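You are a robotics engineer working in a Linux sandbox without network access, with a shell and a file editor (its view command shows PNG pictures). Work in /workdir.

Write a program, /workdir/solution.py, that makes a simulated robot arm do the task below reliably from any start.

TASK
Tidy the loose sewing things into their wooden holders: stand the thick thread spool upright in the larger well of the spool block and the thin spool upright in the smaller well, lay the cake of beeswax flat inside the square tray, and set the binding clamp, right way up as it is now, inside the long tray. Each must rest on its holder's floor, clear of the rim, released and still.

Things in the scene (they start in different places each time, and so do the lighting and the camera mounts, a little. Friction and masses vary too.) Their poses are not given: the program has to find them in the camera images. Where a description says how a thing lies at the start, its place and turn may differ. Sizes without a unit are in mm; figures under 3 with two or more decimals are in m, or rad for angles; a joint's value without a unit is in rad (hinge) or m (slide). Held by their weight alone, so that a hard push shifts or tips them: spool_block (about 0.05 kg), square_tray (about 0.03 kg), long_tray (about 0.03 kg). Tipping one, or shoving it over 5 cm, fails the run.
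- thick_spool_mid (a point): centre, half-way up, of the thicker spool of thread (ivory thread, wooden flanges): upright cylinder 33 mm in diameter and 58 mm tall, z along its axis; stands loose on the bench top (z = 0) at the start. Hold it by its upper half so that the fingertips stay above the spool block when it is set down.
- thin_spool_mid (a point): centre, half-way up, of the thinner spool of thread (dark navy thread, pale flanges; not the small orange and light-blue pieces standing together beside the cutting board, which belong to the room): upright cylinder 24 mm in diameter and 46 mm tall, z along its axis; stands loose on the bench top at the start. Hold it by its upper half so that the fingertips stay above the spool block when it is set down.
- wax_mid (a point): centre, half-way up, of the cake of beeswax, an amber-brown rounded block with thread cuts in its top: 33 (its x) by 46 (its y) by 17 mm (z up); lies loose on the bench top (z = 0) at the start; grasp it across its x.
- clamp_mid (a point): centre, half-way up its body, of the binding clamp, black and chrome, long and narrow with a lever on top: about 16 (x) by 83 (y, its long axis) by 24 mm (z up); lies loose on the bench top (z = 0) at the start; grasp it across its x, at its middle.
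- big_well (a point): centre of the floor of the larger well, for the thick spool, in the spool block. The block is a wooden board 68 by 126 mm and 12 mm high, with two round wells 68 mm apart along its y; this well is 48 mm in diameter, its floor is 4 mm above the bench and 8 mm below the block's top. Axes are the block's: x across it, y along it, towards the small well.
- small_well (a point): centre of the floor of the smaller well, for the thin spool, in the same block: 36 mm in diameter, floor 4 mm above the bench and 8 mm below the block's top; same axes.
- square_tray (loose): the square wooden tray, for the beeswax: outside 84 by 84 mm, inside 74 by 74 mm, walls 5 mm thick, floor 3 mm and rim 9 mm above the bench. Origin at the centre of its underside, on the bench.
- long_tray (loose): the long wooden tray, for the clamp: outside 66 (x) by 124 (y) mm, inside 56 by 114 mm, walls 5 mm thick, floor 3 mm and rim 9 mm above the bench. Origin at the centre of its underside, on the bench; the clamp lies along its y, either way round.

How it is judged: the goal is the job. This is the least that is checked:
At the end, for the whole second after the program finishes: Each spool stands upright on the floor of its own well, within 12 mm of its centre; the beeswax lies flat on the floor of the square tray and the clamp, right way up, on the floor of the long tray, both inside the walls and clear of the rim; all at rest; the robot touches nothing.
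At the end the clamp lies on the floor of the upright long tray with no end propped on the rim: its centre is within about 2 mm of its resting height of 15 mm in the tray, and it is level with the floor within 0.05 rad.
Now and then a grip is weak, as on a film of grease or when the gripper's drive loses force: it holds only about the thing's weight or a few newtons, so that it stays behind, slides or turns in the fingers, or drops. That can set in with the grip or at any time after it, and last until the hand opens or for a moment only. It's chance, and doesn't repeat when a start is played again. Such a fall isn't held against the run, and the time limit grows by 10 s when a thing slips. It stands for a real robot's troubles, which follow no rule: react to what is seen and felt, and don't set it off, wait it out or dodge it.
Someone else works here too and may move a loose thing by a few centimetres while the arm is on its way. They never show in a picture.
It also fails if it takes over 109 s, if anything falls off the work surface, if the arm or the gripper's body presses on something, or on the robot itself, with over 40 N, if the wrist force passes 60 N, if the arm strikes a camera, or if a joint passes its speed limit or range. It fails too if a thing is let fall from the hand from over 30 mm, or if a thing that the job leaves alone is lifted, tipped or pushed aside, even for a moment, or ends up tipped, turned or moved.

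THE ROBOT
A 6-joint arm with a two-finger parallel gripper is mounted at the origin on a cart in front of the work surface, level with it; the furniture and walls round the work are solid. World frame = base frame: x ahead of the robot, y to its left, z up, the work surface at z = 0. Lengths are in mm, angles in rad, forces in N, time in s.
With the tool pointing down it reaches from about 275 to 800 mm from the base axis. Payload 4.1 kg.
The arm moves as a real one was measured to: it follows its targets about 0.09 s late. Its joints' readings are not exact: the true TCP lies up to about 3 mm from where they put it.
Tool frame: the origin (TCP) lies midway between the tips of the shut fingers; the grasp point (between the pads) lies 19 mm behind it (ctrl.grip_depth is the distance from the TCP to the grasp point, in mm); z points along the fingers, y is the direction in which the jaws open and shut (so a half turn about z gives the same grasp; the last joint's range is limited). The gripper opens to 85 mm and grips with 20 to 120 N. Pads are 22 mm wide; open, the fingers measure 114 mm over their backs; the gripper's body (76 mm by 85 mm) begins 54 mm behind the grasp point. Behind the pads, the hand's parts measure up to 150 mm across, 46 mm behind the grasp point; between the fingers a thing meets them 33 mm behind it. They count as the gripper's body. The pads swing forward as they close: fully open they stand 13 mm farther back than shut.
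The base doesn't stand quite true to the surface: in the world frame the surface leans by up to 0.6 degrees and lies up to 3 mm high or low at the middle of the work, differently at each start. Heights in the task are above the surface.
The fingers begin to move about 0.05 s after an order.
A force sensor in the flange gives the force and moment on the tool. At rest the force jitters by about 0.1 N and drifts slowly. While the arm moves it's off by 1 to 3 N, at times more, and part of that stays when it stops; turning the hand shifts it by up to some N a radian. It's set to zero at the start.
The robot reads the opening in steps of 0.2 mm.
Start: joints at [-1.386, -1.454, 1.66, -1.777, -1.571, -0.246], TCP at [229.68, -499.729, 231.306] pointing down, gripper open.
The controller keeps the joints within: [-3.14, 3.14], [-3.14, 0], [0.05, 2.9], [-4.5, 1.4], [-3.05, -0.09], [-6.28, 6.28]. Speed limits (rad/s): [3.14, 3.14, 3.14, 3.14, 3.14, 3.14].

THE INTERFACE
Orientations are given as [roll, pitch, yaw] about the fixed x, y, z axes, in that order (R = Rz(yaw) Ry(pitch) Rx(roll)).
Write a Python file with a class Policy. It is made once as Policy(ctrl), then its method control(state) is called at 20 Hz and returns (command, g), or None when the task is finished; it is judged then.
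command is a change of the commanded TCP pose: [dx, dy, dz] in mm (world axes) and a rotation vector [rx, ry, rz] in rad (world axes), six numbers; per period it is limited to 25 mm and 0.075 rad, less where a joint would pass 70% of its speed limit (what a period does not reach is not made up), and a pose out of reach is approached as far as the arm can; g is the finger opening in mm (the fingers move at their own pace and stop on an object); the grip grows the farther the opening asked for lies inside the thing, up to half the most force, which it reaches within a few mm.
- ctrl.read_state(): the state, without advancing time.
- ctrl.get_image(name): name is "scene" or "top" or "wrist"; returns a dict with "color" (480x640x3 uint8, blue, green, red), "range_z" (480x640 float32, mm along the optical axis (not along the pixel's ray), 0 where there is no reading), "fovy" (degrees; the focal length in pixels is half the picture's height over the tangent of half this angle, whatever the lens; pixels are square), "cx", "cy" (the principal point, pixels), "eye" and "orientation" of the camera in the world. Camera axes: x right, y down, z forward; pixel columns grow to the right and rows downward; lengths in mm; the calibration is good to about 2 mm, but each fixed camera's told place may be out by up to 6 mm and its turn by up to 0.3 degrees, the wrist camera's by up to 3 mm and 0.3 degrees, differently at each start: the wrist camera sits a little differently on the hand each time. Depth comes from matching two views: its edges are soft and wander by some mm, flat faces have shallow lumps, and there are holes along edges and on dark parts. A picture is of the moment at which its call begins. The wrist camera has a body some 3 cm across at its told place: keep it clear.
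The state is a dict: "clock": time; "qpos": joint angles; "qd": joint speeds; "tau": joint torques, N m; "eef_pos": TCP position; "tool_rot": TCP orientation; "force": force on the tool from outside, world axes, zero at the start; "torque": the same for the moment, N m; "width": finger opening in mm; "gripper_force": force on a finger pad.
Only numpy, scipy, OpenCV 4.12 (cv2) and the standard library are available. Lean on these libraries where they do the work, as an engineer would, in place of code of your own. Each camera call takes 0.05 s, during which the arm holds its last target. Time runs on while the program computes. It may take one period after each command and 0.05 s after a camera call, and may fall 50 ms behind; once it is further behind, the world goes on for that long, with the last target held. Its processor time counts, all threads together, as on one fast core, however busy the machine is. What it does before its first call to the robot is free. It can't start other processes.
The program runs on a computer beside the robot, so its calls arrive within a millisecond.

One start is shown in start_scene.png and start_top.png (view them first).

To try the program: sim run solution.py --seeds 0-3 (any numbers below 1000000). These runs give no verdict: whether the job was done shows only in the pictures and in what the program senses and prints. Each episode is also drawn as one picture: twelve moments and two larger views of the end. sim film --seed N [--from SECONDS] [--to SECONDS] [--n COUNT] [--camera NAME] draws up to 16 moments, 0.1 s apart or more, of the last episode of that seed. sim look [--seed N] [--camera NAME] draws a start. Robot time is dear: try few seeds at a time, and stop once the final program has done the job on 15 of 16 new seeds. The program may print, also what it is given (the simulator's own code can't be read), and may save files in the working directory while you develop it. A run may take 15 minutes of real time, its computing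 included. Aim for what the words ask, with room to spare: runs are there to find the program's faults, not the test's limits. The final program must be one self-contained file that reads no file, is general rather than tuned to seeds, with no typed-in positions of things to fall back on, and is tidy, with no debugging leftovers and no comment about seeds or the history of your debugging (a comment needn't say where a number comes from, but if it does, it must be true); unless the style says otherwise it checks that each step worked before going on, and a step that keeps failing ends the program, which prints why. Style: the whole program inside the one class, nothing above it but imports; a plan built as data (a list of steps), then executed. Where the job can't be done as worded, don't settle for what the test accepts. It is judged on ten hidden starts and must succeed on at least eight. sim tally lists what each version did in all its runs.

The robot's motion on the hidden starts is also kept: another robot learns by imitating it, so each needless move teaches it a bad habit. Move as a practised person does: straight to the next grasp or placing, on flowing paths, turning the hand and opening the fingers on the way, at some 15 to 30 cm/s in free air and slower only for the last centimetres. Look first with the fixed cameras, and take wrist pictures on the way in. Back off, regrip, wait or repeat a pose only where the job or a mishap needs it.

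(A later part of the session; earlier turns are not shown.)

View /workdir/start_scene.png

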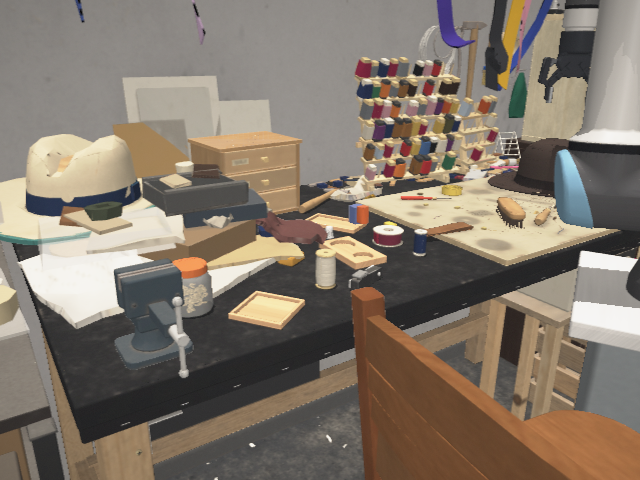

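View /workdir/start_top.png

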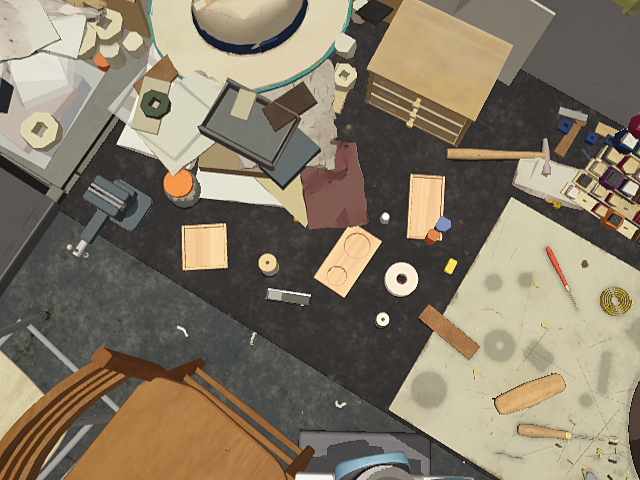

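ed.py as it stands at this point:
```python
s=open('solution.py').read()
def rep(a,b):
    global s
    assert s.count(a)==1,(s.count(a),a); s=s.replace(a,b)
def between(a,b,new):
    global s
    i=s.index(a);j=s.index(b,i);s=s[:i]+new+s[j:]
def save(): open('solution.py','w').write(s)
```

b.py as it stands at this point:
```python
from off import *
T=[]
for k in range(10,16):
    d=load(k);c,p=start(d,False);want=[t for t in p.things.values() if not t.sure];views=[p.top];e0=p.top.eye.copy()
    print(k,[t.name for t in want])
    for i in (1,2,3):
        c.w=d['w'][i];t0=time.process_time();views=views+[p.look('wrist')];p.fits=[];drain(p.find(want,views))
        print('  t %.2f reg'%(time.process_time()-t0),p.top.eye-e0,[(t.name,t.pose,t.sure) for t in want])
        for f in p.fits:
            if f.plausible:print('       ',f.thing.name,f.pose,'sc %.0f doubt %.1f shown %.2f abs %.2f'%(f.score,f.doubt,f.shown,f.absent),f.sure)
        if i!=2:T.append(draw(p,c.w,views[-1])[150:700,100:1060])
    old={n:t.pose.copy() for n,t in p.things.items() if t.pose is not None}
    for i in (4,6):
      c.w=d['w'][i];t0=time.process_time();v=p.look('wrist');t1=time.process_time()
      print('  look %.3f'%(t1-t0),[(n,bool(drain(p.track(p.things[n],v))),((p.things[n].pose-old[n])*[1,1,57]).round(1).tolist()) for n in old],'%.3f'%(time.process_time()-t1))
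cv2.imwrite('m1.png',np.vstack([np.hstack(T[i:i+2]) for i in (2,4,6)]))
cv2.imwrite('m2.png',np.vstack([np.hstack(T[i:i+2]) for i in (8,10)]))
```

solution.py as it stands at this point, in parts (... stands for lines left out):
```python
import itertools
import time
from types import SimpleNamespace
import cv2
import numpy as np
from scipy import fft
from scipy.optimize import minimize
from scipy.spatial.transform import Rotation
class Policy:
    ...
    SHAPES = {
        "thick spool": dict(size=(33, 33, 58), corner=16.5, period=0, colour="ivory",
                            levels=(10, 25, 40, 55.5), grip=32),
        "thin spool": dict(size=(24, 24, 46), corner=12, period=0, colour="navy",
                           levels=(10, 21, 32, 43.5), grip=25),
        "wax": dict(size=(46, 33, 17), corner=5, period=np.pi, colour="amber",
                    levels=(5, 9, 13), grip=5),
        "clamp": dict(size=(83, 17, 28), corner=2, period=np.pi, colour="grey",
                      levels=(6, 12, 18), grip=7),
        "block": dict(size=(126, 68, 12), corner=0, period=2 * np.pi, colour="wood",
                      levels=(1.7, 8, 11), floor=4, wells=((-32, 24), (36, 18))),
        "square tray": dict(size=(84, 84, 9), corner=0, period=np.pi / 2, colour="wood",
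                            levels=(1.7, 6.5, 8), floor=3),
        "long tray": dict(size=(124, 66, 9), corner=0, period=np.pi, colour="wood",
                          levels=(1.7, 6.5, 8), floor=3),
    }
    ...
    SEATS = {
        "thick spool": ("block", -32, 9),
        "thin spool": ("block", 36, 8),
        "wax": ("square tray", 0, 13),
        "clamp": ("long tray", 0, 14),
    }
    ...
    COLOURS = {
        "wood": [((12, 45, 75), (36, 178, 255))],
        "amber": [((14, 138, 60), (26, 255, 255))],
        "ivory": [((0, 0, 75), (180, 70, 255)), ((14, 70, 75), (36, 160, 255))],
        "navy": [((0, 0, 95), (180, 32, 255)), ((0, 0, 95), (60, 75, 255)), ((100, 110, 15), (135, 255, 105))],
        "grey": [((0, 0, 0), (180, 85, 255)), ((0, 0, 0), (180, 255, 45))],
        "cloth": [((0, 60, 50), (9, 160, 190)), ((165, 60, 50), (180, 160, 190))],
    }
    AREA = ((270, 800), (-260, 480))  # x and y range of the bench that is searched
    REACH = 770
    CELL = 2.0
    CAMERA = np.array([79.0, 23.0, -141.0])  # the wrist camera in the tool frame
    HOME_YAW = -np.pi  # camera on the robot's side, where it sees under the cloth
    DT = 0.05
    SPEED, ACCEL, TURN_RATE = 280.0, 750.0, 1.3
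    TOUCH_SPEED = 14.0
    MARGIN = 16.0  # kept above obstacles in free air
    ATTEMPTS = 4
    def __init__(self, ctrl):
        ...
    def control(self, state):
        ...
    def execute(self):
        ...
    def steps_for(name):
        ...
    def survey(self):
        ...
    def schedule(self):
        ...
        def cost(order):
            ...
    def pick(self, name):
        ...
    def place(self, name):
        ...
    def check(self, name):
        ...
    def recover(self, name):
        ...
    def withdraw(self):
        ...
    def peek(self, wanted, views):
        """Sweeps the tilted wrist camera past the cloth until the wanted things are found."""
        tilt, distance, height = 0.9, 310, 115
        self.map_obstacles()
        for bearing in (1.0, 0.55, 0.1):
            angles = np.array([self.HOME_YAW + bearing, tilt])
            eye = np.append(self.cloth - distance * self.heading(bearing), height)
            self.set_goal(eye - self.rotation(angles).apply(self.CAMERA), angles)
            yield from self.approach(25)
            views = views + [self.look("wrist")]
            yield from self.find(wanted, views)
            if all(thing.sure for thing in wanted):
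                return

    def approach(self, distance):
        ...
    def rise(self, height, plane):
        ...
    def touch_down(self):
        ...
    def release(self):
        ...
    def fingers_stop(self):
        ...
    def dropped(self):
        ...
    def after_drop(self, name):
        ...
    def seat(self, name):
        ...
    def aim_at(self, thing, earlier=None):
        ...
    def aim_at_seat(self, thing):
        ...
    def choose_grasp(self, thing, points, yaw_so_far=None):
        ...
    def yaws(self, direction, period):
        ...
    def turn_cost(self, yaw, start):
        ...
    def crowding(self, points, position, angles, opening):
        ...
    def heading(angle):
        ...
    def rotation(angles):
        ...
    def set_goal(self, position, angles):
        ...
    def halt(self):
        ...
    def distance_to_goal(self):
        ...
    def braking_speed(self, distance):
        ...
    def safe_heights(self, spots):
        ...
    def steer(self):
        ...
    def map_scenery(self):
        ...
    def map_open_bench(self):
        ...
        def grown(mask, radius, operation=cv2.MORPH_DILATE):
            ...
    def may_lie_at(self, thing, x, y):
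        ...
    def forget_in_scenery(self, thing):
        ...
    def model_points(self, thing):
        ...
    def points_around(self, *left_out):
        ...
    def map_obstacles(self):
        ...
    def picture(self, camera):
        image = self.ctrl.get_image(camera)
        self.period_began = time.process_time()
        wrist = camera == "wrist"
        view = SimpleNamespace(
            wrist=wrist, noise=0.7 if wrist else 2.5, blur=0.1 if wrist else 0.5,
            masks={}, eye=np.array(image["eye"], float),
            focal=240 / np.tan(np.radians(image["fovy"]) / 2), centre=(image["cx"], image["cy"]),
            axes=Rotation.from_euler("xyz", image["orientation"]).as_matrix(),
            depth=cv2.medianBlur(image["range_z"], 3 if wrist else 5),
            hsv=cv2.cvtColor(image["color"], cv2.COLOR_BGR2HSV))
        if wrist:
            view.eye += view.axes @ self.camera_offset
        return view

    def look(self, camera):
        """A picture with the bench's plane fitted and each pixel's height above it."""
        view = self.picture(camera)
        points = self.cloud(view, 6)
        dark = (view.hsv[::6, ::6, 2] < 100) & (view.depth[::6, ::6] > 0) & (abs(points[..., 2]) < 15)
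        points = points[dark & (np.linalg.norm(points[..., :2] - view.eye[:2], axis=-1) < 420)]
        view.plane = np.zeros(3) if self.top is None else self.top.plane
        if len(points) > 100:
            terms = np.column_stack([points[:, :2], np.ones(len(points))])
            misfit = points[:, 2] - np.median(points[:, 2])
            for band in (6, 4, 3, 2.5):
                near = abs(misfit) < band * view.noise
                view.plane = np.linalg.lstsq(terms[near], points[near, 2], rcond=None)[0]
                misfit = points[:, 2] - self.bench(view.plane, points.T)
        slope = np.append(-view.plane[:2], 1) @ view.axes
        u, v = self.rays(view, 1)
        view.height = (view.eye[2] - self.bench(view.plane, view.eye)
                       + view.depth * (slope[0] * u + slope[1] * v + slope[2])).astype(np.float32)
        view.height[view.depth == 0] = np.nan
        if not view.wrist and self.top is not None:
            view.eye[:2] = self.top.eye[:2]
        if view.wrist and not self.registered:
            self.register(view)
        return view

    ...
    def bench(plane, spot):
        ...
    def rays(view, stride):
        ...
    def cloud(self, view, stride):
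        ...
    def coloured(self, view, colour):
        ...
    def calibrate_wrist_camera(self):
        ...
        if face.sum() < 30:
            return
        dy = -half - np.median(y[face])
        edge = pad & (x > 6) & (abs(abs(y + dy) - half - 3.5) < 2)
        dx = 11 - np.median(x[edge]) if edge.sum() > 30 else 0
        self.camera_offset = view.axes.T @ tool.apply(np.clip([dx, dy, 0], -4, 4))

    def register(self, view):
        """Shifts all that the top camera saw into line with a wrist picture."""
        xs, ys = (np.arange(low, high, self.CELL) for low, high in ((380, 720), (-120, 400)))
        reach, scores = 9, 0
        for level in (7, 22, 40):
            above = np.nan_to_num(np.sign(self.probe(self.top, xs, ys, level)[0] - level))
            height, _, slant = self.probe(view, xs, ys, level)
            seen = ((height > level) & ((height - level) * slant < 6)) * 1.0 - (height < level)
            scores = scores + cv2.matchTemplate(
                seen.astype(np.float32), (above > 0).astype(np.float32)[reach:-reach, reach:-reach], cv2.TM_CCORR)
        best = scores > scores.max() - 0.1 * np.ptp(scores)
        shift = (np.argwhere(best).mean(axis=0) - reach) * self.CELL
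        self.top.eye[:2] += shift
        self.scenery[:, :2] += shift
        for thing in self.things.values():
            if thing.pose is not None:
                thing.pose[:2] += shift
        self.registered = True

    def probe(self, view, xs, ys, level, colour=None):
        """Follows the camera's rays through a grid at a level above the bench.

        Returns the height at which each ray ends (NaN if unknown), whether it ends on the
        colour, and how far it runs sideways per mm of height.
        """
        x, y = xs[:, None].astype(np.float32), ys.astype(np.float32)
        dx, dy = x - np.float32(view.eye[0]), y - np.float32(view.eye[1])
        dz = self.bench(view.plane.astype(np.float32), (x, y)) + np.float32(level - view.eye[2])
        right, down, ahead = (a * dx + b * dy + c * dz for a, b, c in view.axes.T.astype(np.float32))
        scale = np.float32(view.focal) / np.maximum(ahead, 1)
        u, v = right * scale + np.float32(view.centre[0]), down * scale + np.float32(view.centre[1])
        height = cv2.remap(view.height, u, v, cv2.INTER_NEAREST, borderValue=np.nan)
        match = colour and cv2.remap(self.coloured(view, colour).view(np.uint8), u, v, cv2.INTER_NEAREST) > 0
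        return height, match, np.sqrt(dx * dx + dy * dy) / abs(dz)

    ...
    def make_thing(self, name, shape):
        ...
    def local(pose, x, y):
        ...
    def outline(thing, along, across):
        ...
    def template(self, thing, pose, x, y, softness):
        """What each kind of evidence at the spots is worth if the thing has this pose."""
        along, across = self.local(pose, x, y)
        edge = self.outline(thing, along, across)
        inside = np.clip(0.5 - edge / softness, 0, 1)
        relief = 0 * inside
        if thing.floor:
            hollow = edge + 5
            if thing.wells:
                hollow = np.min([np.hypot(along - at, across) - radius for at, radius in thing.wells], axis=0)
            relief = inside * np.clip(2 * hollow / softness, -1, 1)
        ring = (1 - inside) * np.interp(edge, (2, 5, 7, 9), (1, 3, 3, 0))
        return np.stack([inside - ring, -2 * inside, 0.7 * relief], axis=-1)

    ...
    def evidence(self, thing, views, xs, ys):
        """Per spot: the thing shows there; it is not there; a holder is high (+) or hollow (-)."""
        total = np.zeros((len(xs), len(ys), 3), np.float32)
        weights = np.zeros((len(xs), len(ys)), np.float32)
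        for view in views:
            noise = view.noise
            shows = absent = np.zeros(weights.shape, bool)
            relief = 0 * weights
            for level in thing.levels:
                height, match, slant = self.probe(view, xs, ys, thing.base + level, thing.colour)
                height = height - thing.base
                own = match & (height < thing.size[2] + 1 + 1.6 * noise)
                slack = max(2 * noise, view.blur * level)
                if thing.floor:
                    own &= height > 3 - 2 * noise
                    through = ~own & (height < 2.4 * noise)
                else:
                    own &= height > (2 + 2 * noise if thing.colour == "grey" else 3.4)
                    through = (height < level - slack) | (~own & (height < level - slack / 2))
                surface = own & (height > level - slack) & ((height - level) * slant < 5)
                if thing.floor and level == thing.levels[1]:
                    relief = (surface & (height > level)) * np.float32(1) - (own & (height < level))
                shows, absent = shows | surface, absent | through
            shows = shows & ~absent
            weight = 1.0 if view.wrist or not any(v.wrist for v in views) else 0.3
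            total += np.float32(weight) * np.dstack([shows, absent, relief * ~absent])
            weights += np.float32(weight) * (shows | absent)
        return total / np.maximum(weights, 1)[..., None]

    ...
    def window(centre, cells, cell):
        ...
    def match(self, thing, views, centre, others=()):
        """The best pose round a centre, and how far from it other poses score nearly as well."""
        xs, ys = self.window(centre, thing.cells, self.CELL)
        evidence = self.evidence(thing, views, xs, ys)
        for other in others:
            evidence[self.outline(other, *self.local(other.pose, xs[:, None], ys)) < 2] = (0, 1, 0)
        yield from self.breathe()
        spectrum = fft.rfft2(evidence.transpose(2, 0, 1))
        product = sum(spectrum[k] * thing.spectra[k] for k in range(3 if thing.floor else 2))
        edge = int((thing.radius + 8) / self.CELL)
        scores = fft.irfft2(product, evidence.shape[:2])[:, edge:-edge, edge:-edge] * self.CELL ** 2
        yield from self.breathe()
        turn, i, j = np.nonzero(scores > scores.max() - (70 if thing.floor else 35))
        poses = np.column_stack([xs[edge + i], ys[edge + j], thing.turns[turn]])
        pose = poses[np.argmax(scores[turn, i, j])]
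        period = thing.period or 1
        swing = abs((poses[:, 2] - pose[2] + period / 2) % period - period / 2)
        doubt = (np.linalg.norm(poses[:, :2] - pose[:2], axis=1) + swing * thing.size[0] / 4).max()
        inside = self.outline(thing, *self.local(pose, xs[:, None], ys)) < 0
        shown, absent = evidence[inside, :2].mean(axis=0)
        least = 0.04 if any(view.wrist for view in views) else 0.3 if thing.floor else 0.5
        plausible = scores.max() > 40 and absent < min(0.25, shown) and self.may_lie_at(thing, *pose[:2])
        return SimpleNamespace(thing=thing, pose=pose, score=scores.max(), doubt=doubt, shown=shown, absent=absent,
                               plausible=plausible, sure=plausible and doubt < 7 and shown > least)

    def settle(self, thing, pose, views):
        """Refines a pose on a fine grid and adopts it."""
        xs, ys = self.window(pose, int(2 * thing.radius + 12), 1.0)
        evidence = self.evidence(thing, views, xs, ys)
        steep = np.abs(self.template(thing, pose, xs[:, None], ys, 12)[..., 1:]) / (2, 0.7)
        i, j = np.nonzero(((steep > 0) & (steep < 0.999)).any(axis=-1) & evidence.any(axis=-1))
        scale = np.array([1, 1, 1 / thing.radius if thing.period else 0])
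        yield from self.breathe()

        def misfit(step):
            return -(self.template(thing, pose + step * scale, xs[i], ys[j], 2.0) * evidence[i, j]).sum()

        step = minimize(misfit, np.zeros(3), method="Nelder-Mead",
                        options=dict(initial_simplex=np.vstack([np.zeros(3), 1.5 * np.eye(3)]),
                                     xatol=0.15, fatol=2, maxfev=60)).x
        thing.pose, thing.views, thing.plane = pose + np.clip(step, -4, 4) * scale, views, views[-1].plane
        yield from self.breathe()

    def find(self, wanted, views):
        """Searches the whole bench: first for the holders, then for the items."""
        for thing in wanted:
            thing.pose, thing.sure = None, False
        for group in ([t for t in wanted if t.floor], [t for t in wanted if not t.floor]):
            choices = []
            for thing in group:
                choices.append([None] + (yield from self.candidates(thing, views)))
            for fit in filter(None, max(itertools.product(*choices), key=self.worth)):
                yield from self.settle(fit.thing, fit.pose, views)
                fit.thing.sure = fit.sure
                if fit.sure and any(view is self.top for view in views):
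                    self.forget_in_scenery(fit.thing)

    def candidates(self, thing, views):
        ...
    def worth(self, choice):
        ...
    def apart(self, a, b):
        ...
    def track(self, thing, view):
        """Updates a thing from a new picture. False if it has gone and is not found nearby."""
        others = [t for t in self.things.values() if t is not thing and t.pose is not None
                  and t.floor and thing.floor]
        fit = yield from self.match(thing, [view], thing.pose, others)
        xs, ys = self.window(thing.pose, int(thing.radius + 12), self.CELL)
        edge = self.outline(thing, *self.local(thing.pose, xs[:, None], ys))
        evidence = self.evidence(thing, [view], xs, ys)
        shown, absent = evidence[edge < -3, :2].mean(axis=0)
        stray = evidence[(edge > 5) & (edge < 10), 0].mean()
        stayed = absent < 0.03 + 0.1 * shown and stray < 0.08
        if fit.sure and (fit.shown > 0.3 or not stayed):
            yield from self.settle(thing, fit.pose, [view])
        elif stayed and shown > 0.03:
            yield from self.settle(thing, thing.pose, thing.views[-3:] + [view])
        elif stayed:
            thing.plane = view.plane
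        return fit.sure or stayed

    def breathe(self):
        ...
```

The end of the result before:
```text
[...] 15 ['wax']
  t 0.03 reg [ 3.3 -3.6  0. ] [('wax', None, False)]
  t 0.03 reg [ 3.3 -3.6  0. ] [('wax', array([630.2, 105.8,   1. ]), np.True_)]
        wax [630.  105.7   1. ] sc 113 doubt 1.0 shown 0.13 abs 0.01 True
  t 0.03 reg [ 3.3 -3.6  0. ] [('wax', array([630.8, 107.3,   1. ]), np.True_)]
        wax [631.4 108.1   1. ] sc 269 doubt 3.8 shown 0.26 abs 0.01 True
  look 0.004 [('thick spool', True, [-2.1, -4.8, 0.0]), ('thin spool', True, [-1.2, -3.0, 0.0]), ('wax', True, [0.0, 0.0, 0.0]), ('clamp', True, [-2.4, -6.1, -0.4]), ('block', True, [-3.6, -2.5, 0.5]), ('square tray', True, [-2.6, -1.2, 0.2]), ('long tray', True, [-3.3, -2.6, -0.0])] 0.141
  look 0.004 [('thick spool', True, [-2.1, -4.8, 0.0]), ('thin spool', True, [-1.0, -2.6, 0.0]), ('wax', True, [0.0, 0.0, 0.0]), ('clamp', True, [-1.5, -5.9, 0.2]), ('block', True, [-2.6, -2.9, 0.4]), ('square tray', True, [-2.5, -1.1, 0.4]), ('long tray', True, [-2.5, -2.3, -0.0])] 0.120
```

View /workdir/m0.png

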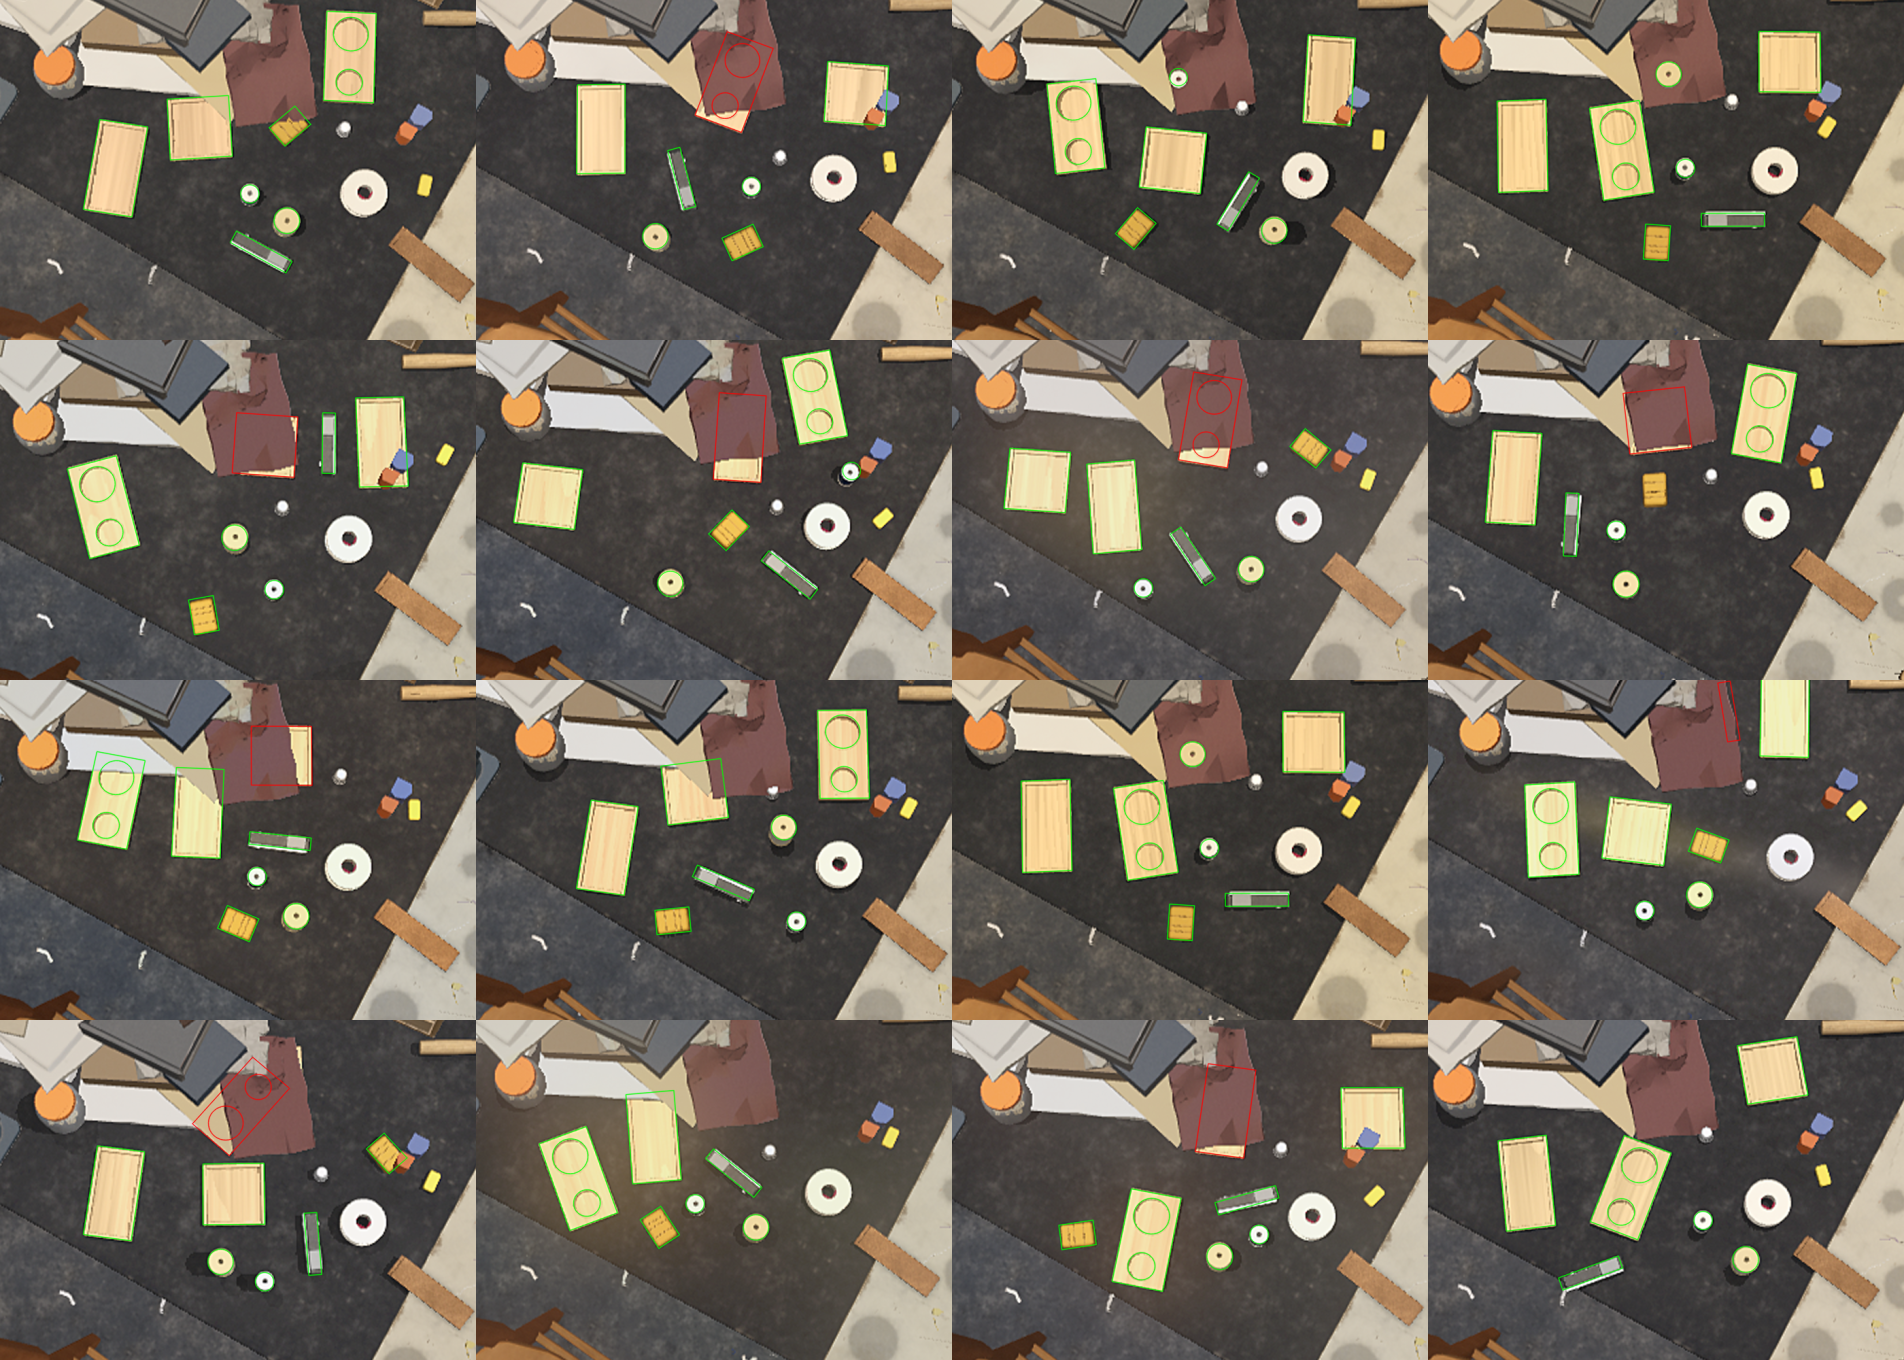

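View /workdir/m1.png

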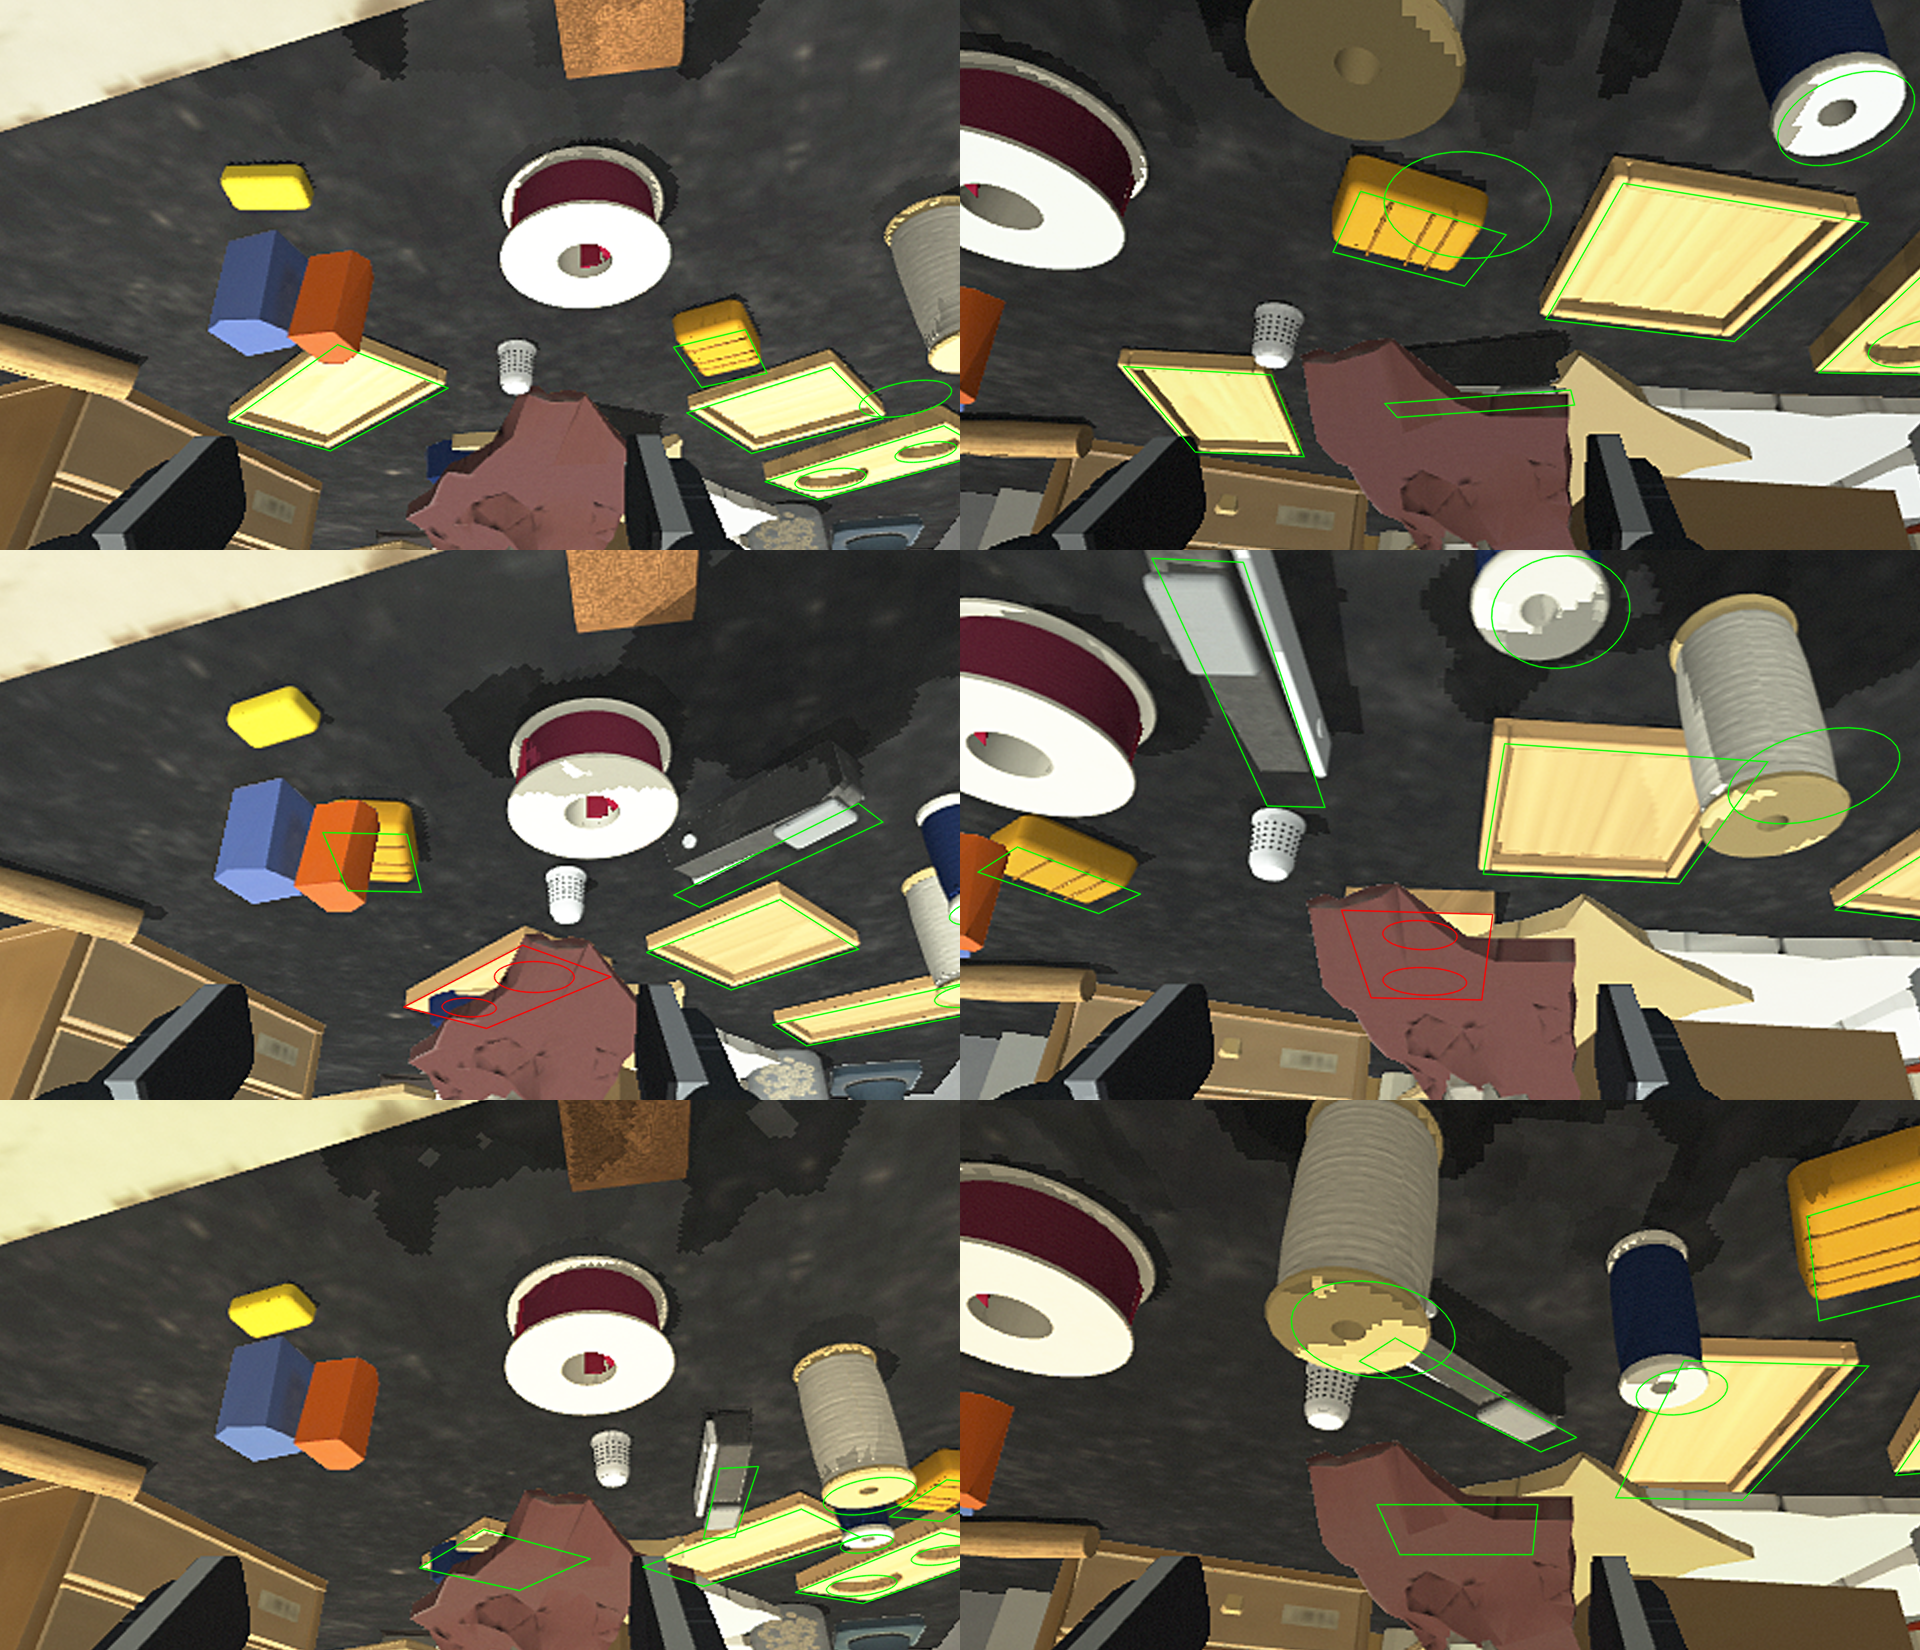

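```bash
cd /workdir; python3 - <<'E'
from ed import *
rep('''                    own &= height > (2 + 2 * noise if thing.colour == "grey" else 3.4)
''','''                    own &= height > (2 + 2 * noise if view.wrist or thing.colour == "grey" else 1)
''')
rep("slack = max(2 * noise, view.blur * level)","slack = max(2 * noise, view.blur * level + (0 if view.wrist or thing.colour == \"grey\" else 4))")
rep('blur=0.1 if wrist else 0.5','blur=0.1 if wrist else 0.42')
rep('''        if view.wrist and not self.registered:
            self.register(view)
''','')
between('    def register(','    def probe(','''    def register(self, view):
        """Shifts all that the top camera saw into line with the first good wrist picture."""
        if self.registered:
            return
        shifts = []
        for thing in sorted(self.things.values(), key=lambda thing: -thing.area):
            if thing.sure and len(shifts) < 4:
                fit = yield from self.match(thing, [view], thing.pose)
                if fit.sure and fit.shown > 0.4 and np.linalg.norm(fit.pose[:2] - thing.pose[:2]) < 17:
                    shifts.append((yield from self.refine(thing, fit.pose, [view]))[:2] - thing.pose[:2])
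        if len(shifts) >= 2:
            shift = np.median(shifts, axis=0)
            self.top.eye[:2] += shift
            self.scenery[:, :2] += shift
            for thing in self.things.values():
                if thing.pose is not None and not any(seen.wrist for seen in thing.views):
                    thing.pose[:2] += shift
            self.registered = True

''')
rep('''    def settle(self, thing, pose, views):
        """Refines a pose on a fine grid and adopts it."""
''','''    def settle(self, thing, pose, views):
        thing.pose = yield from self.refine(thing, pose, views)
        thing.views, thing.plane = views, views[-1].plane

    def refine(self, thing, pose, views):
        """Fits the outline to the evidence on a fine grid."""
''')
rep('''        thing.pose, thing.views, thing.plane = pose + np.clip(step, -4, 4) * scale, views, views[-1].plane
        yield from self.breathe()
''','''        yield from self.breathe()
        return pose + np.clip(step, -4, 4) * scale
''')
rep('''            views = views + [self.look("wrist")]
''','''            views = views + [self.look("wrist")]
            yield from self.register(views[-1])
''')
rep('''        others = [t for t in self.things''','''        yield from self.register(view)
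        others = [t for t in self.things''')
rep('''        yield from self.breathe()
        turn, i, j''','''        if thing.wells:
            # Tie-break for when neither well shows: the small one is taken to be nearer the robot.
            scores += 60 * (np.cos(thing.turns) < 0)[:, None, None]
        yield from self.breathe()
        turn, i, j''')
rep("scores.max() - (70 if thing.floor else 35))","scores.max() - (70 if thing.floor else 35) - 0.03 * abs(scores.max()))")
rep("plausible = scores.max() > 40 and","plausible = scores.max() > (110 if thing.floor else 40) and")
between("            for fit in filter(None, max(","                if fit.sure and any","""            best = max(itertools.product(*choices), key=self.worth)
            for k, fit in enumerate(best):
                if fit is None:
                    continue
                rivals = [self.worth(best[:k] + (rival,) + best[k + 1:]) for rival in choices[k][1:]
                          if np.linalg.norm(rival.pose[:2] - fit.pose[:2]) > 10]
                fit.sure = fit.sure and self.worth(best) - max(rivals, default=0) > 0.25 * fit.score
                yield from self.settle(fit.thing, fit.pose, views)
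                fit.thing.sure = fit.sure
""")
save()
E
sed -i "s/p.fits=\[\];drain(p.find/drain(p.register(views[-1]));p.fits=[];drain(p.find/" b.py
OPENBLAS_NUM_THREADS=1 python3 off.py; OPENBLAS_NUM_THREADS=1 python3 b.py | grep -v '^       '
cat > tail.txt <<'E'


import pickle, os
Base = Policy
class Policy(Base):
    def __init__(s, ctrl):
        class Tap:
            grip_depth = ctrl.grip_depth
            read_state = staticmethod(ctrl.read_state)
            @staticmethod
            def get_image(n):
                st = ctrl.read_state(); im = ctrl.get_image(n)
                s.rec['pics'].append(dict(im, name=n, state=st, step=s.now)); return im
        s.rec = dict(pics=[], log=[], ev=[]); s.now = ''
        Base.__init__(s, Tap)
    def say(s, *a):
        t = '%.2f ' % s.state['clock'] + ' '.join(str(x) for x in a); s.rec['ev'].append(t)
    def control(s, st):
        try: r = Base.control(s, st)
        except Exception:
            import traceback; print(traceback.format_exc()); r = None
        s.rec['log'].append(np.r_[st['clock'], s.position, st['eef_pos'], st['force'], st['width'], st['gripper_force'], s.opening, s.angles, st['qd'], st['torque']])
        if r is None or st['clock'] > 100:
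            key = 'r%d' % int(abs(s.rec['pics'][1]['eye'][0]) * 1000)
            print('REC', key); pickle.dump(s.rec, open('rec/' + key + '.pkl', 'wb')); open('rec/' + key + '.txt', 'w').write('\n'.join(s.rec['ev']) + '\n')
            return None
        return r
    def match(s, thing, *a, **k):
        f = yield from Base.match(s, thing, *a, **k); s.lastfit = f; return f
    def track(s, thing, view, *a):
        old = thing.pose.copy(); r = yield from Base.track(s, thing, view, *a); f = s.lastfit
        s.say('  track', thing.name, r, ((thing.pose - old) * [1, 1, 57.3]).round(1), 'doubt %.1f shown %.2f abs %.2f' % (f.doubt, f.shown, f.absent), f.sure, 'bench %.1f' % s.bench(view.plane, thing.pose)); return r
    def find(s, wanted, views):
        yield from Base.find(s, wanted, views)
        s.say('  find', [(t.name, None if t.pose is None else t.pose.round(1).tolist(), bool(t.sure)) for t in wanted])
    def touch_down(s):
        g = yield from Base.touch_down(s); s.say('  touch', g); return g
def wrap(n):
    def f(s, *a):
        s.now = n + ' ' + ' '.join(map(str, a)); s.say(s.now, s.position.round(), s.angles.round(2), 'w %.1f' % s.state['width'])
        r = yield from getattr(Base, n)(s, *a)
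        if r: s.say('  TROUBLE', r)
        return r
    setattr(Policy, n, f)
for n in ('survey', 'schedule', 'pick', 'place', 'check', 'recover', 'withdraw'): wrap(n)
E
cat > go.sh <<'E'
mkdir -p rec; cat solution.py tail.txt > dev.py; sim run dev.py --seeds $1 > out.txt; 
while IFS= read -r l; do echo "$l"; if [[ -n "$2" && "$l" == *REC* ]]; then cat rec/$(echo $l | awk '{print $2}').txt; fi; done < out.txt; cat out.txt >> all.txt
E
bash go.sh 0-0 v
```

```text
0 0.42 40 [-0.7 -2.4 -0.8] [660.6  95.7] []
1 0.42 43 [ 0.  -0.5 -0.2] [654.3  91.6] [('block', True)]
2 0.46 41 [-0.2 -2.8 -0.9] [662.4  94.9] []
3 0.46 41 [ 2.1 -1.9 -0.6] [654.9  99.1] []
4 0.44 42 [ 0.3 -0.5 -0.2] [648.8  97. ] [('square tray', True)]
5 0.50 43 [-0.7  1.4  0.5] [654.3  94. ] [('long tray', True)]
6 0.41 41 [-0.8 -0.7 -0.2] [651.8  92.3] [('block', True)]
7 0.40 39 [ 1.  -0.8 -0.2] [654.4  96.5] [('square tray', True)]
8 0.44 42 [ 1.1 -1.4 -0.5] [653.6  92.9] [('square tray', True)]
9 0.46 41 [-0.9 -0.8 -0.3] [662.3  99.1] []
10 0.47 41 [ 2.1 -1.9 -0.6] [654.9  99.1] []
11 0.45 41 [2.4 1.3 0.4] [648.9 101.4] [('clamp', True)]
12 0.45 43 [-0.   1.9  0.6] [653.5  94.1] [('block', True)]
13 0.45 43 [ 1.4 -2.5 -0.8] [649.3  89.6] [('square tray', False)]
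14 0.44 42 [-0.5 -2.  -0.7] [659.   99.2] [('long tray', True)]
15 0.37 33 [1.4 0.5 0.2] [652.9 103.5] [('wax', False)]
10 []
  t 0.10 reg [ 4.4 -7.4  0. ] []
  t 0.00 reg [ 4.4 -7.4  0. ] []
  t 0.00 reg [ 4.4 -7.4  0. ] []
  look 0.004 [('thick spool', True, [1.2, 1.9, 0.0]), ('thin spool', True, [2.8, 0.9, 0.0]), ('wax', True, [-0.6, -0.8, 2.9]), ('clamp', True, [2.1, -0.4, 1.9]), ('block', True, [0.2, 0.9, -0.2]), ('square tray', True, [1.6, 0.9, 0.5]), ('long tray', True, [-1.5, 0.9, -0.0])] 0.134
  look 0.004 [('thick spool', True, [1.6, 2.1, 0.0]), ('thin spool', True, [3.8, 1.1, 0.0]), ('wax', True, [1.9, 0.8, 1.9]), ('clamp', True, [2.6, -0.0, 1.1]), ('block', True, [1.4, 0.6, -0.1]), ('square tray', True, [2.0, 1.3, 0.5]), ('long tray', True, [-0.4, 1.1, 0.1])] 0.122
11 ['clamp']
  t 0.13 reg [ 6.5 -8.   0. ] [('clamp', None, False)]
  t 0.06 reg [ 6.5 -8.   0. ] [('clamp', array([622.7, 115.7,   1.9]), np.True_)]
  t 0.08 reg [ 6.5 -8.   0. ] [('clamp', array([623. , 115.8,   1.9]), np.True_)]
  look 0.004 [('thick spool', True, [-32.2, -16.5, 0.0]), ('thin spool', True, [-1.2, 0.3, 0.0]), ('wax', True, [-0.2, -0.3, 0.9]), ('clamp', True, [0.0, 0.0, 0.0]), ('block', True, [-1.0, 0.8, 0.3]), ('square tray', True, [-1.6, 0.0, 0.3]), ('long tray', True, [-0.2, 0.3, 0.3])] 0.122
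  look 0.003 [('thick spool', True, [-31.1, -16.3, 0.0]), ('thin spool', True, [0.1, 0.0, 0.0]), ('wax', True, [0.4, 0.7, 2.6]), ('clamp', True, [0.9, -2.3, -0.5]), ('block', True, [-0.2, 0.2, 0.3]), ('square tray', True, [-0.6, 0.3, 0.1]), ('long tray', True, [0.1, 0.2, 0.2])] 0.116
12 ['block']
  t 0.19 reg [2.1 0.5 0. ] [('block', array([685.3,  85.3,   3.2]), np.False_)]
  t 0.19 reg [2.1 0.5 0. ] [('block', array([684.8,  85.5,   3.2]), np.False_)]
  t 0.15 reg [2.1 0.5 0. ] [('block', array([684.8,  85.7,   3.2]), np.False_)]
  look 0.004 [('thick spool', True, [17.4, 2.1, 0.0]), ('thin spool', True, [-0.8, -2.0, 0.0]), ('wax', True, [-0.6, -0.2, 0.5]), ('clamp', True, [-1.0, -1.6, 3.3]), ('block', True, [0.0, 0.0, 0.0]), ('square tray', True, [-1.4, -0.5, 1.0]), ('long tray', True, [-2.3, -0.6, 0.4])] 0.115
  look 0.004 [('thick spool', True, [17.9, 1.6, 0.0]), ('thin spool', True, [0.3, -2.0, 0.0]), ('wax', True, [-0.6, -0.2, 0.5]), ('clamp', True, [-3.3, 0.9, 1.5]), ('block', True, [0.0, 0.0, 0.0]), ('square tray', True, [-1.4, -0.5, 0.0]), ('long tray', True, [-2.4, -0.4, 0.5])] 0.121
13 ['square tray']
  t 0.15 reg [2.3 5.6 0. ] [('square tray', array([710.8, 109.4,   0.1]), np.True_)]
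  t 0.07 reg [2.3 5.6 0. ] [('square tray', array([710.8, 109.3,   0.1]), np.True_)]
  t 0.09 reg [2.3 5.6 0. ] [('square tray', array([710.8, 109.3,   0.1]), np.True_)]
  look 0.004 [('thick spool', True, [2.6, 0.2, 0.0]), ('thin spool', True, [1.9, 0.4, 0.0]), ('wax', True, [1.1, 0.9, -1.2]), ('clamp', True, [3.8, 1.8, -0.2]), ('block', True, [0.3, 2.0, 1.2]), ('square tray', True, [0.0, 0.0, 0.0]), ('long tray', True, [1.7, 1.8, 0.3])] 0.122
  look 0.004 [('thick spool', True, [3.1, 0.6, 0.0]), ('thin spool', True, [2.5, 0.0, 0.0]), ('wax', True, [2.5, 2.1, -0.3]), ('clamp', True, [5.4, 4.3, 0.9]), ('block', True, [1.3, 1.6, 1.2]), ('square tray', True, [0.0, 0.0, 0.0]), ('long tray', True, [2.6, 2.2, 0.3])] 0.120
14 ['long tray']
  t 0.19 reg [-1.9 -4.3  0. ] [('long tray', array([647.9,  90.2,   3. ]), np.True_)]
  t 0.13 reg [-1.9 -4.3  0. ] [('long tray', array([647.9,  90.4,   3. ]), np.True_)]
  t 0.13 reg [-1.9 -4.3  0. ] [('long tray', array([648. ,  90.3,   3. ]), np.True_)]
  look 0.004 [('thick spool', True, [6.0, -33.0, 0.0]), ('thin spool', True, [-0.1, -0.3, 0.0]), ('wax', True, [-0.6, 1.1, 0.6]), ('clamp', True, [2.6, 0.3, -2.8]), ('block', True, [-0.6, 1.1, -0.1]), ('square tray', True, [-0.0, 1.0, -0.0]), ('long tray', True, [-0.2, 0.2, 0.0])] 0.127
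  look 0.004 [('thick spool', True, [6.2, -32.6, 0.0]), ('thin spool', True, [-0.2, 0.2, 0.0]), ('wax', True, [-0.0, 2.6, -0.7]), ('clamp', True, [2.6, 0.4, -4.3]), ('block', True, [-0.2, 0.7, -0.2]), ('square tray', True, [-0.0, 1.0, -0.0]), ('long tray', True, [-0.3, 0.4, 0.2])] 0.113
15 ['wax']
  t 0.11 reg [ 1.  -6.4  0. ] [('wax', None, False)]
  t 0.02 reg [ 1.  -6.4  0. ] [('wax', array([630.2, 105.8,   1. ]), np.True_)]
  t 0.03 reg [ 1.  -6.4  0. ] [('wax', array([630.8, 107.3,   1. ]), np.True_)]
  look 0.004 [('thick spool', True, [0.3, -2.1, 0.0]), ('thin spool', True, [1.2, -0.1, 0.0]), ('wax', True, [0.0, 0.0, 0.0]), ('clamp', True, [0.4, -3.6, -0.4]), ('block', True, [-1.2, 0.4, 0.5]), ('square tray', True, [-0.3, 0.4, 0.3]), ('long tray', True, [-1.2, 0.2, -0.1])] 0.117
  look 0.004 [('thick spool', True, [0.3, -2.1, 0.0]), ('thin spool', True, [1.4, 0.3, 0.0]), ('wax', True, [0.0, 0.0, 0.0]), ('clamp', True, [1.2, -3.5, 0.3]), ('block', True, [-0.3, -0.0, 0.4]), ('square tray', True, [-0.3, 0.8, 0.0]), ('long tray', True, [-0.2, 0.5, -0.1])] 0.128
seed 0: ran (26.75 s)
  peaks (forces smoothed over 0.04 s; joint_speed as a share of its limit): {'wrist_N': 11.36, 'joint_speed': 0.54}
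  printed:
    All four things are in their holders.
    REC r346659
0.00 survey  [ 230. -500.  231.] [-1.14  0.  ] w 85.3
0.80   find [('thick spool', [462.5, 80.0, 0.0], True), ('thin spool', [499.4, 127.5, 0.0], True), ('wax', [593.6, 73.9, 2.2], True), ('clamp', [423.4, 111.9, 1.1], True), ('block', [692.7, -9.8, 3.1], True), ('square tray', [593.1, 195.9, 0.1], True), ('long tray', [537.7, 308.9, 3.0], True)]
0.80 schedule  [ 230. -500.  231.] [-1.14  0.  ] w 85.0
0.85 pick thick spool [ 230. -500.  231.] [-1.14  0.  ] w 85.0
3.05   track thick spool True [-3.1  0.1  0. ] doubt 0.0 shown 0.18 abs 0.01 True bench 2.6
3.30   track thick spool True [1.7 0.1 0. ] doubt 0.0 shown 0.64 abs 0.04 True bench 2.7
4.45 place thick spool [461.  80.  35.] [-3.14  0.  ] w 30.8
5.60   track block True [2.6 0.1 0.9] doubt 96.2 shown 0.28 abs 0.00 False bench 2.7
5.95   track block True [-0.9  0.2  0.3] doubt 4.7 shown 0.68 abs 0.00 True bench 2.5
7.50   touch 0.3126652532508487
7.65 check thick spool [722. -10.  39.] [-3.14  0.  ] w 42.3
8.00   track thick spool True [  0.3  -0.5 180. ] doubt 0.0 shown 0.95 abs 0.05 True bench 2.8
8.00 pick wax [722. -10.  84.] [-3.14  0.  ] w 42.8
8.35   track wax True [ 4.1 -0.9  4.3] doubt 3.0 shown 0.56 abs 0.02 True bench 2.6
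8.85   track wax True [-0.2  1.  -0.9] doubt 4.0 shown 0.63 abs 0.04 True bench 2.9
10.15 place wax [593.  74.   8.] [-3.99  0.  ] w 29.4
10.80   track square tray True [-0.2  0.4  0.6] doubt 2.0 shown 0.90 abs 0.00 True bench 3.4
11.40   track square tray True [ 0.9 -0.2 -0.2] doubt 2.0 shown 0.91 abs 0.01 True bench 3.5
13.25   touch 0.3643787987749345
13.40 check wax [589. 196.  12.] [-3.06  0.  ] w 41.0
13.65   track wax True [ -1.6   0.  180.2] doubt 1.0 shown 0.90 abs 0.10 True bench 3.8
13.65 pick clamp [589. 196.  41.] [-3.06  0.  ] w 41.5
14.40   track clamp True [ 3.1 -2.5  2.3] doubt 0.0 shown 0.76 abs 0.02 True bench 2.7
14.90   track clamp True [ 0.3  1.8 -0.7] doubt 2.0 shown 0.94 abs 0.06 True bench 2.8
16.10 place clamp [422. 111.  10.] [-2.05  0.  ] w 14.3
17.30   track long tray True [-0.2  0.2 -0. ] doubt 4.7 shown 0.09 abs 0.00 True bench 4.2
17.75   track long tray True [0.2 0.  0.7] doubt 4.7 shown 0.63 abs 0.01 True bench 4.2
19.10   touch 0.18278268585926227
19.25 check clamp [533. 309.  14.] [-3.28  0.  ] w 25.8
19.60   track clamp True [  0.6   0.8 360.4] doubt 6.3 shown 0.93 abs 0.05 True bench 4.3
19.60 pick thin spool [533. 309.  58.] [-3.28  0.  ] w 26.4
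20.05   track thin spool True [ 3.1 -1.2  0. ] doubt 2.8 shown 0.95 abs 0.05 True bench 3.4
20.50   track thin spool True [-0.8  0.9  0. ] doubt 2.8 shown 0.91 abs 0.09 True bench 3.1
21.70 place thin spool [497. 128.  28.] [-3.14  0.  ] w 21.4
22.55   track block True [ 0.4  0.1 -0. ] doubt 5.6 shown 0.14 abs 0.00 True bench 2.9
22.95   track block True [-0.   0.  -0.1] doubt 6.7 shown 0.24 abs 0.00 True bench 2.7
24.35   touch 0.20928458098281055
24.50 check thin spool [654.  -8.  32.] [-3.14  0.  ] w 33.0
24.85   track thin spool True [  0.3  -0.3 180. ] doubt 0.0 shown 0.93 abs 0.07 True bench 2.6
24.85 withdraw  [654.  -8.  76.] [-3.14  0.  ] w 33.5
seed 0 drawn, picture: /workdir/pics/film_17_0.png
1 run
```

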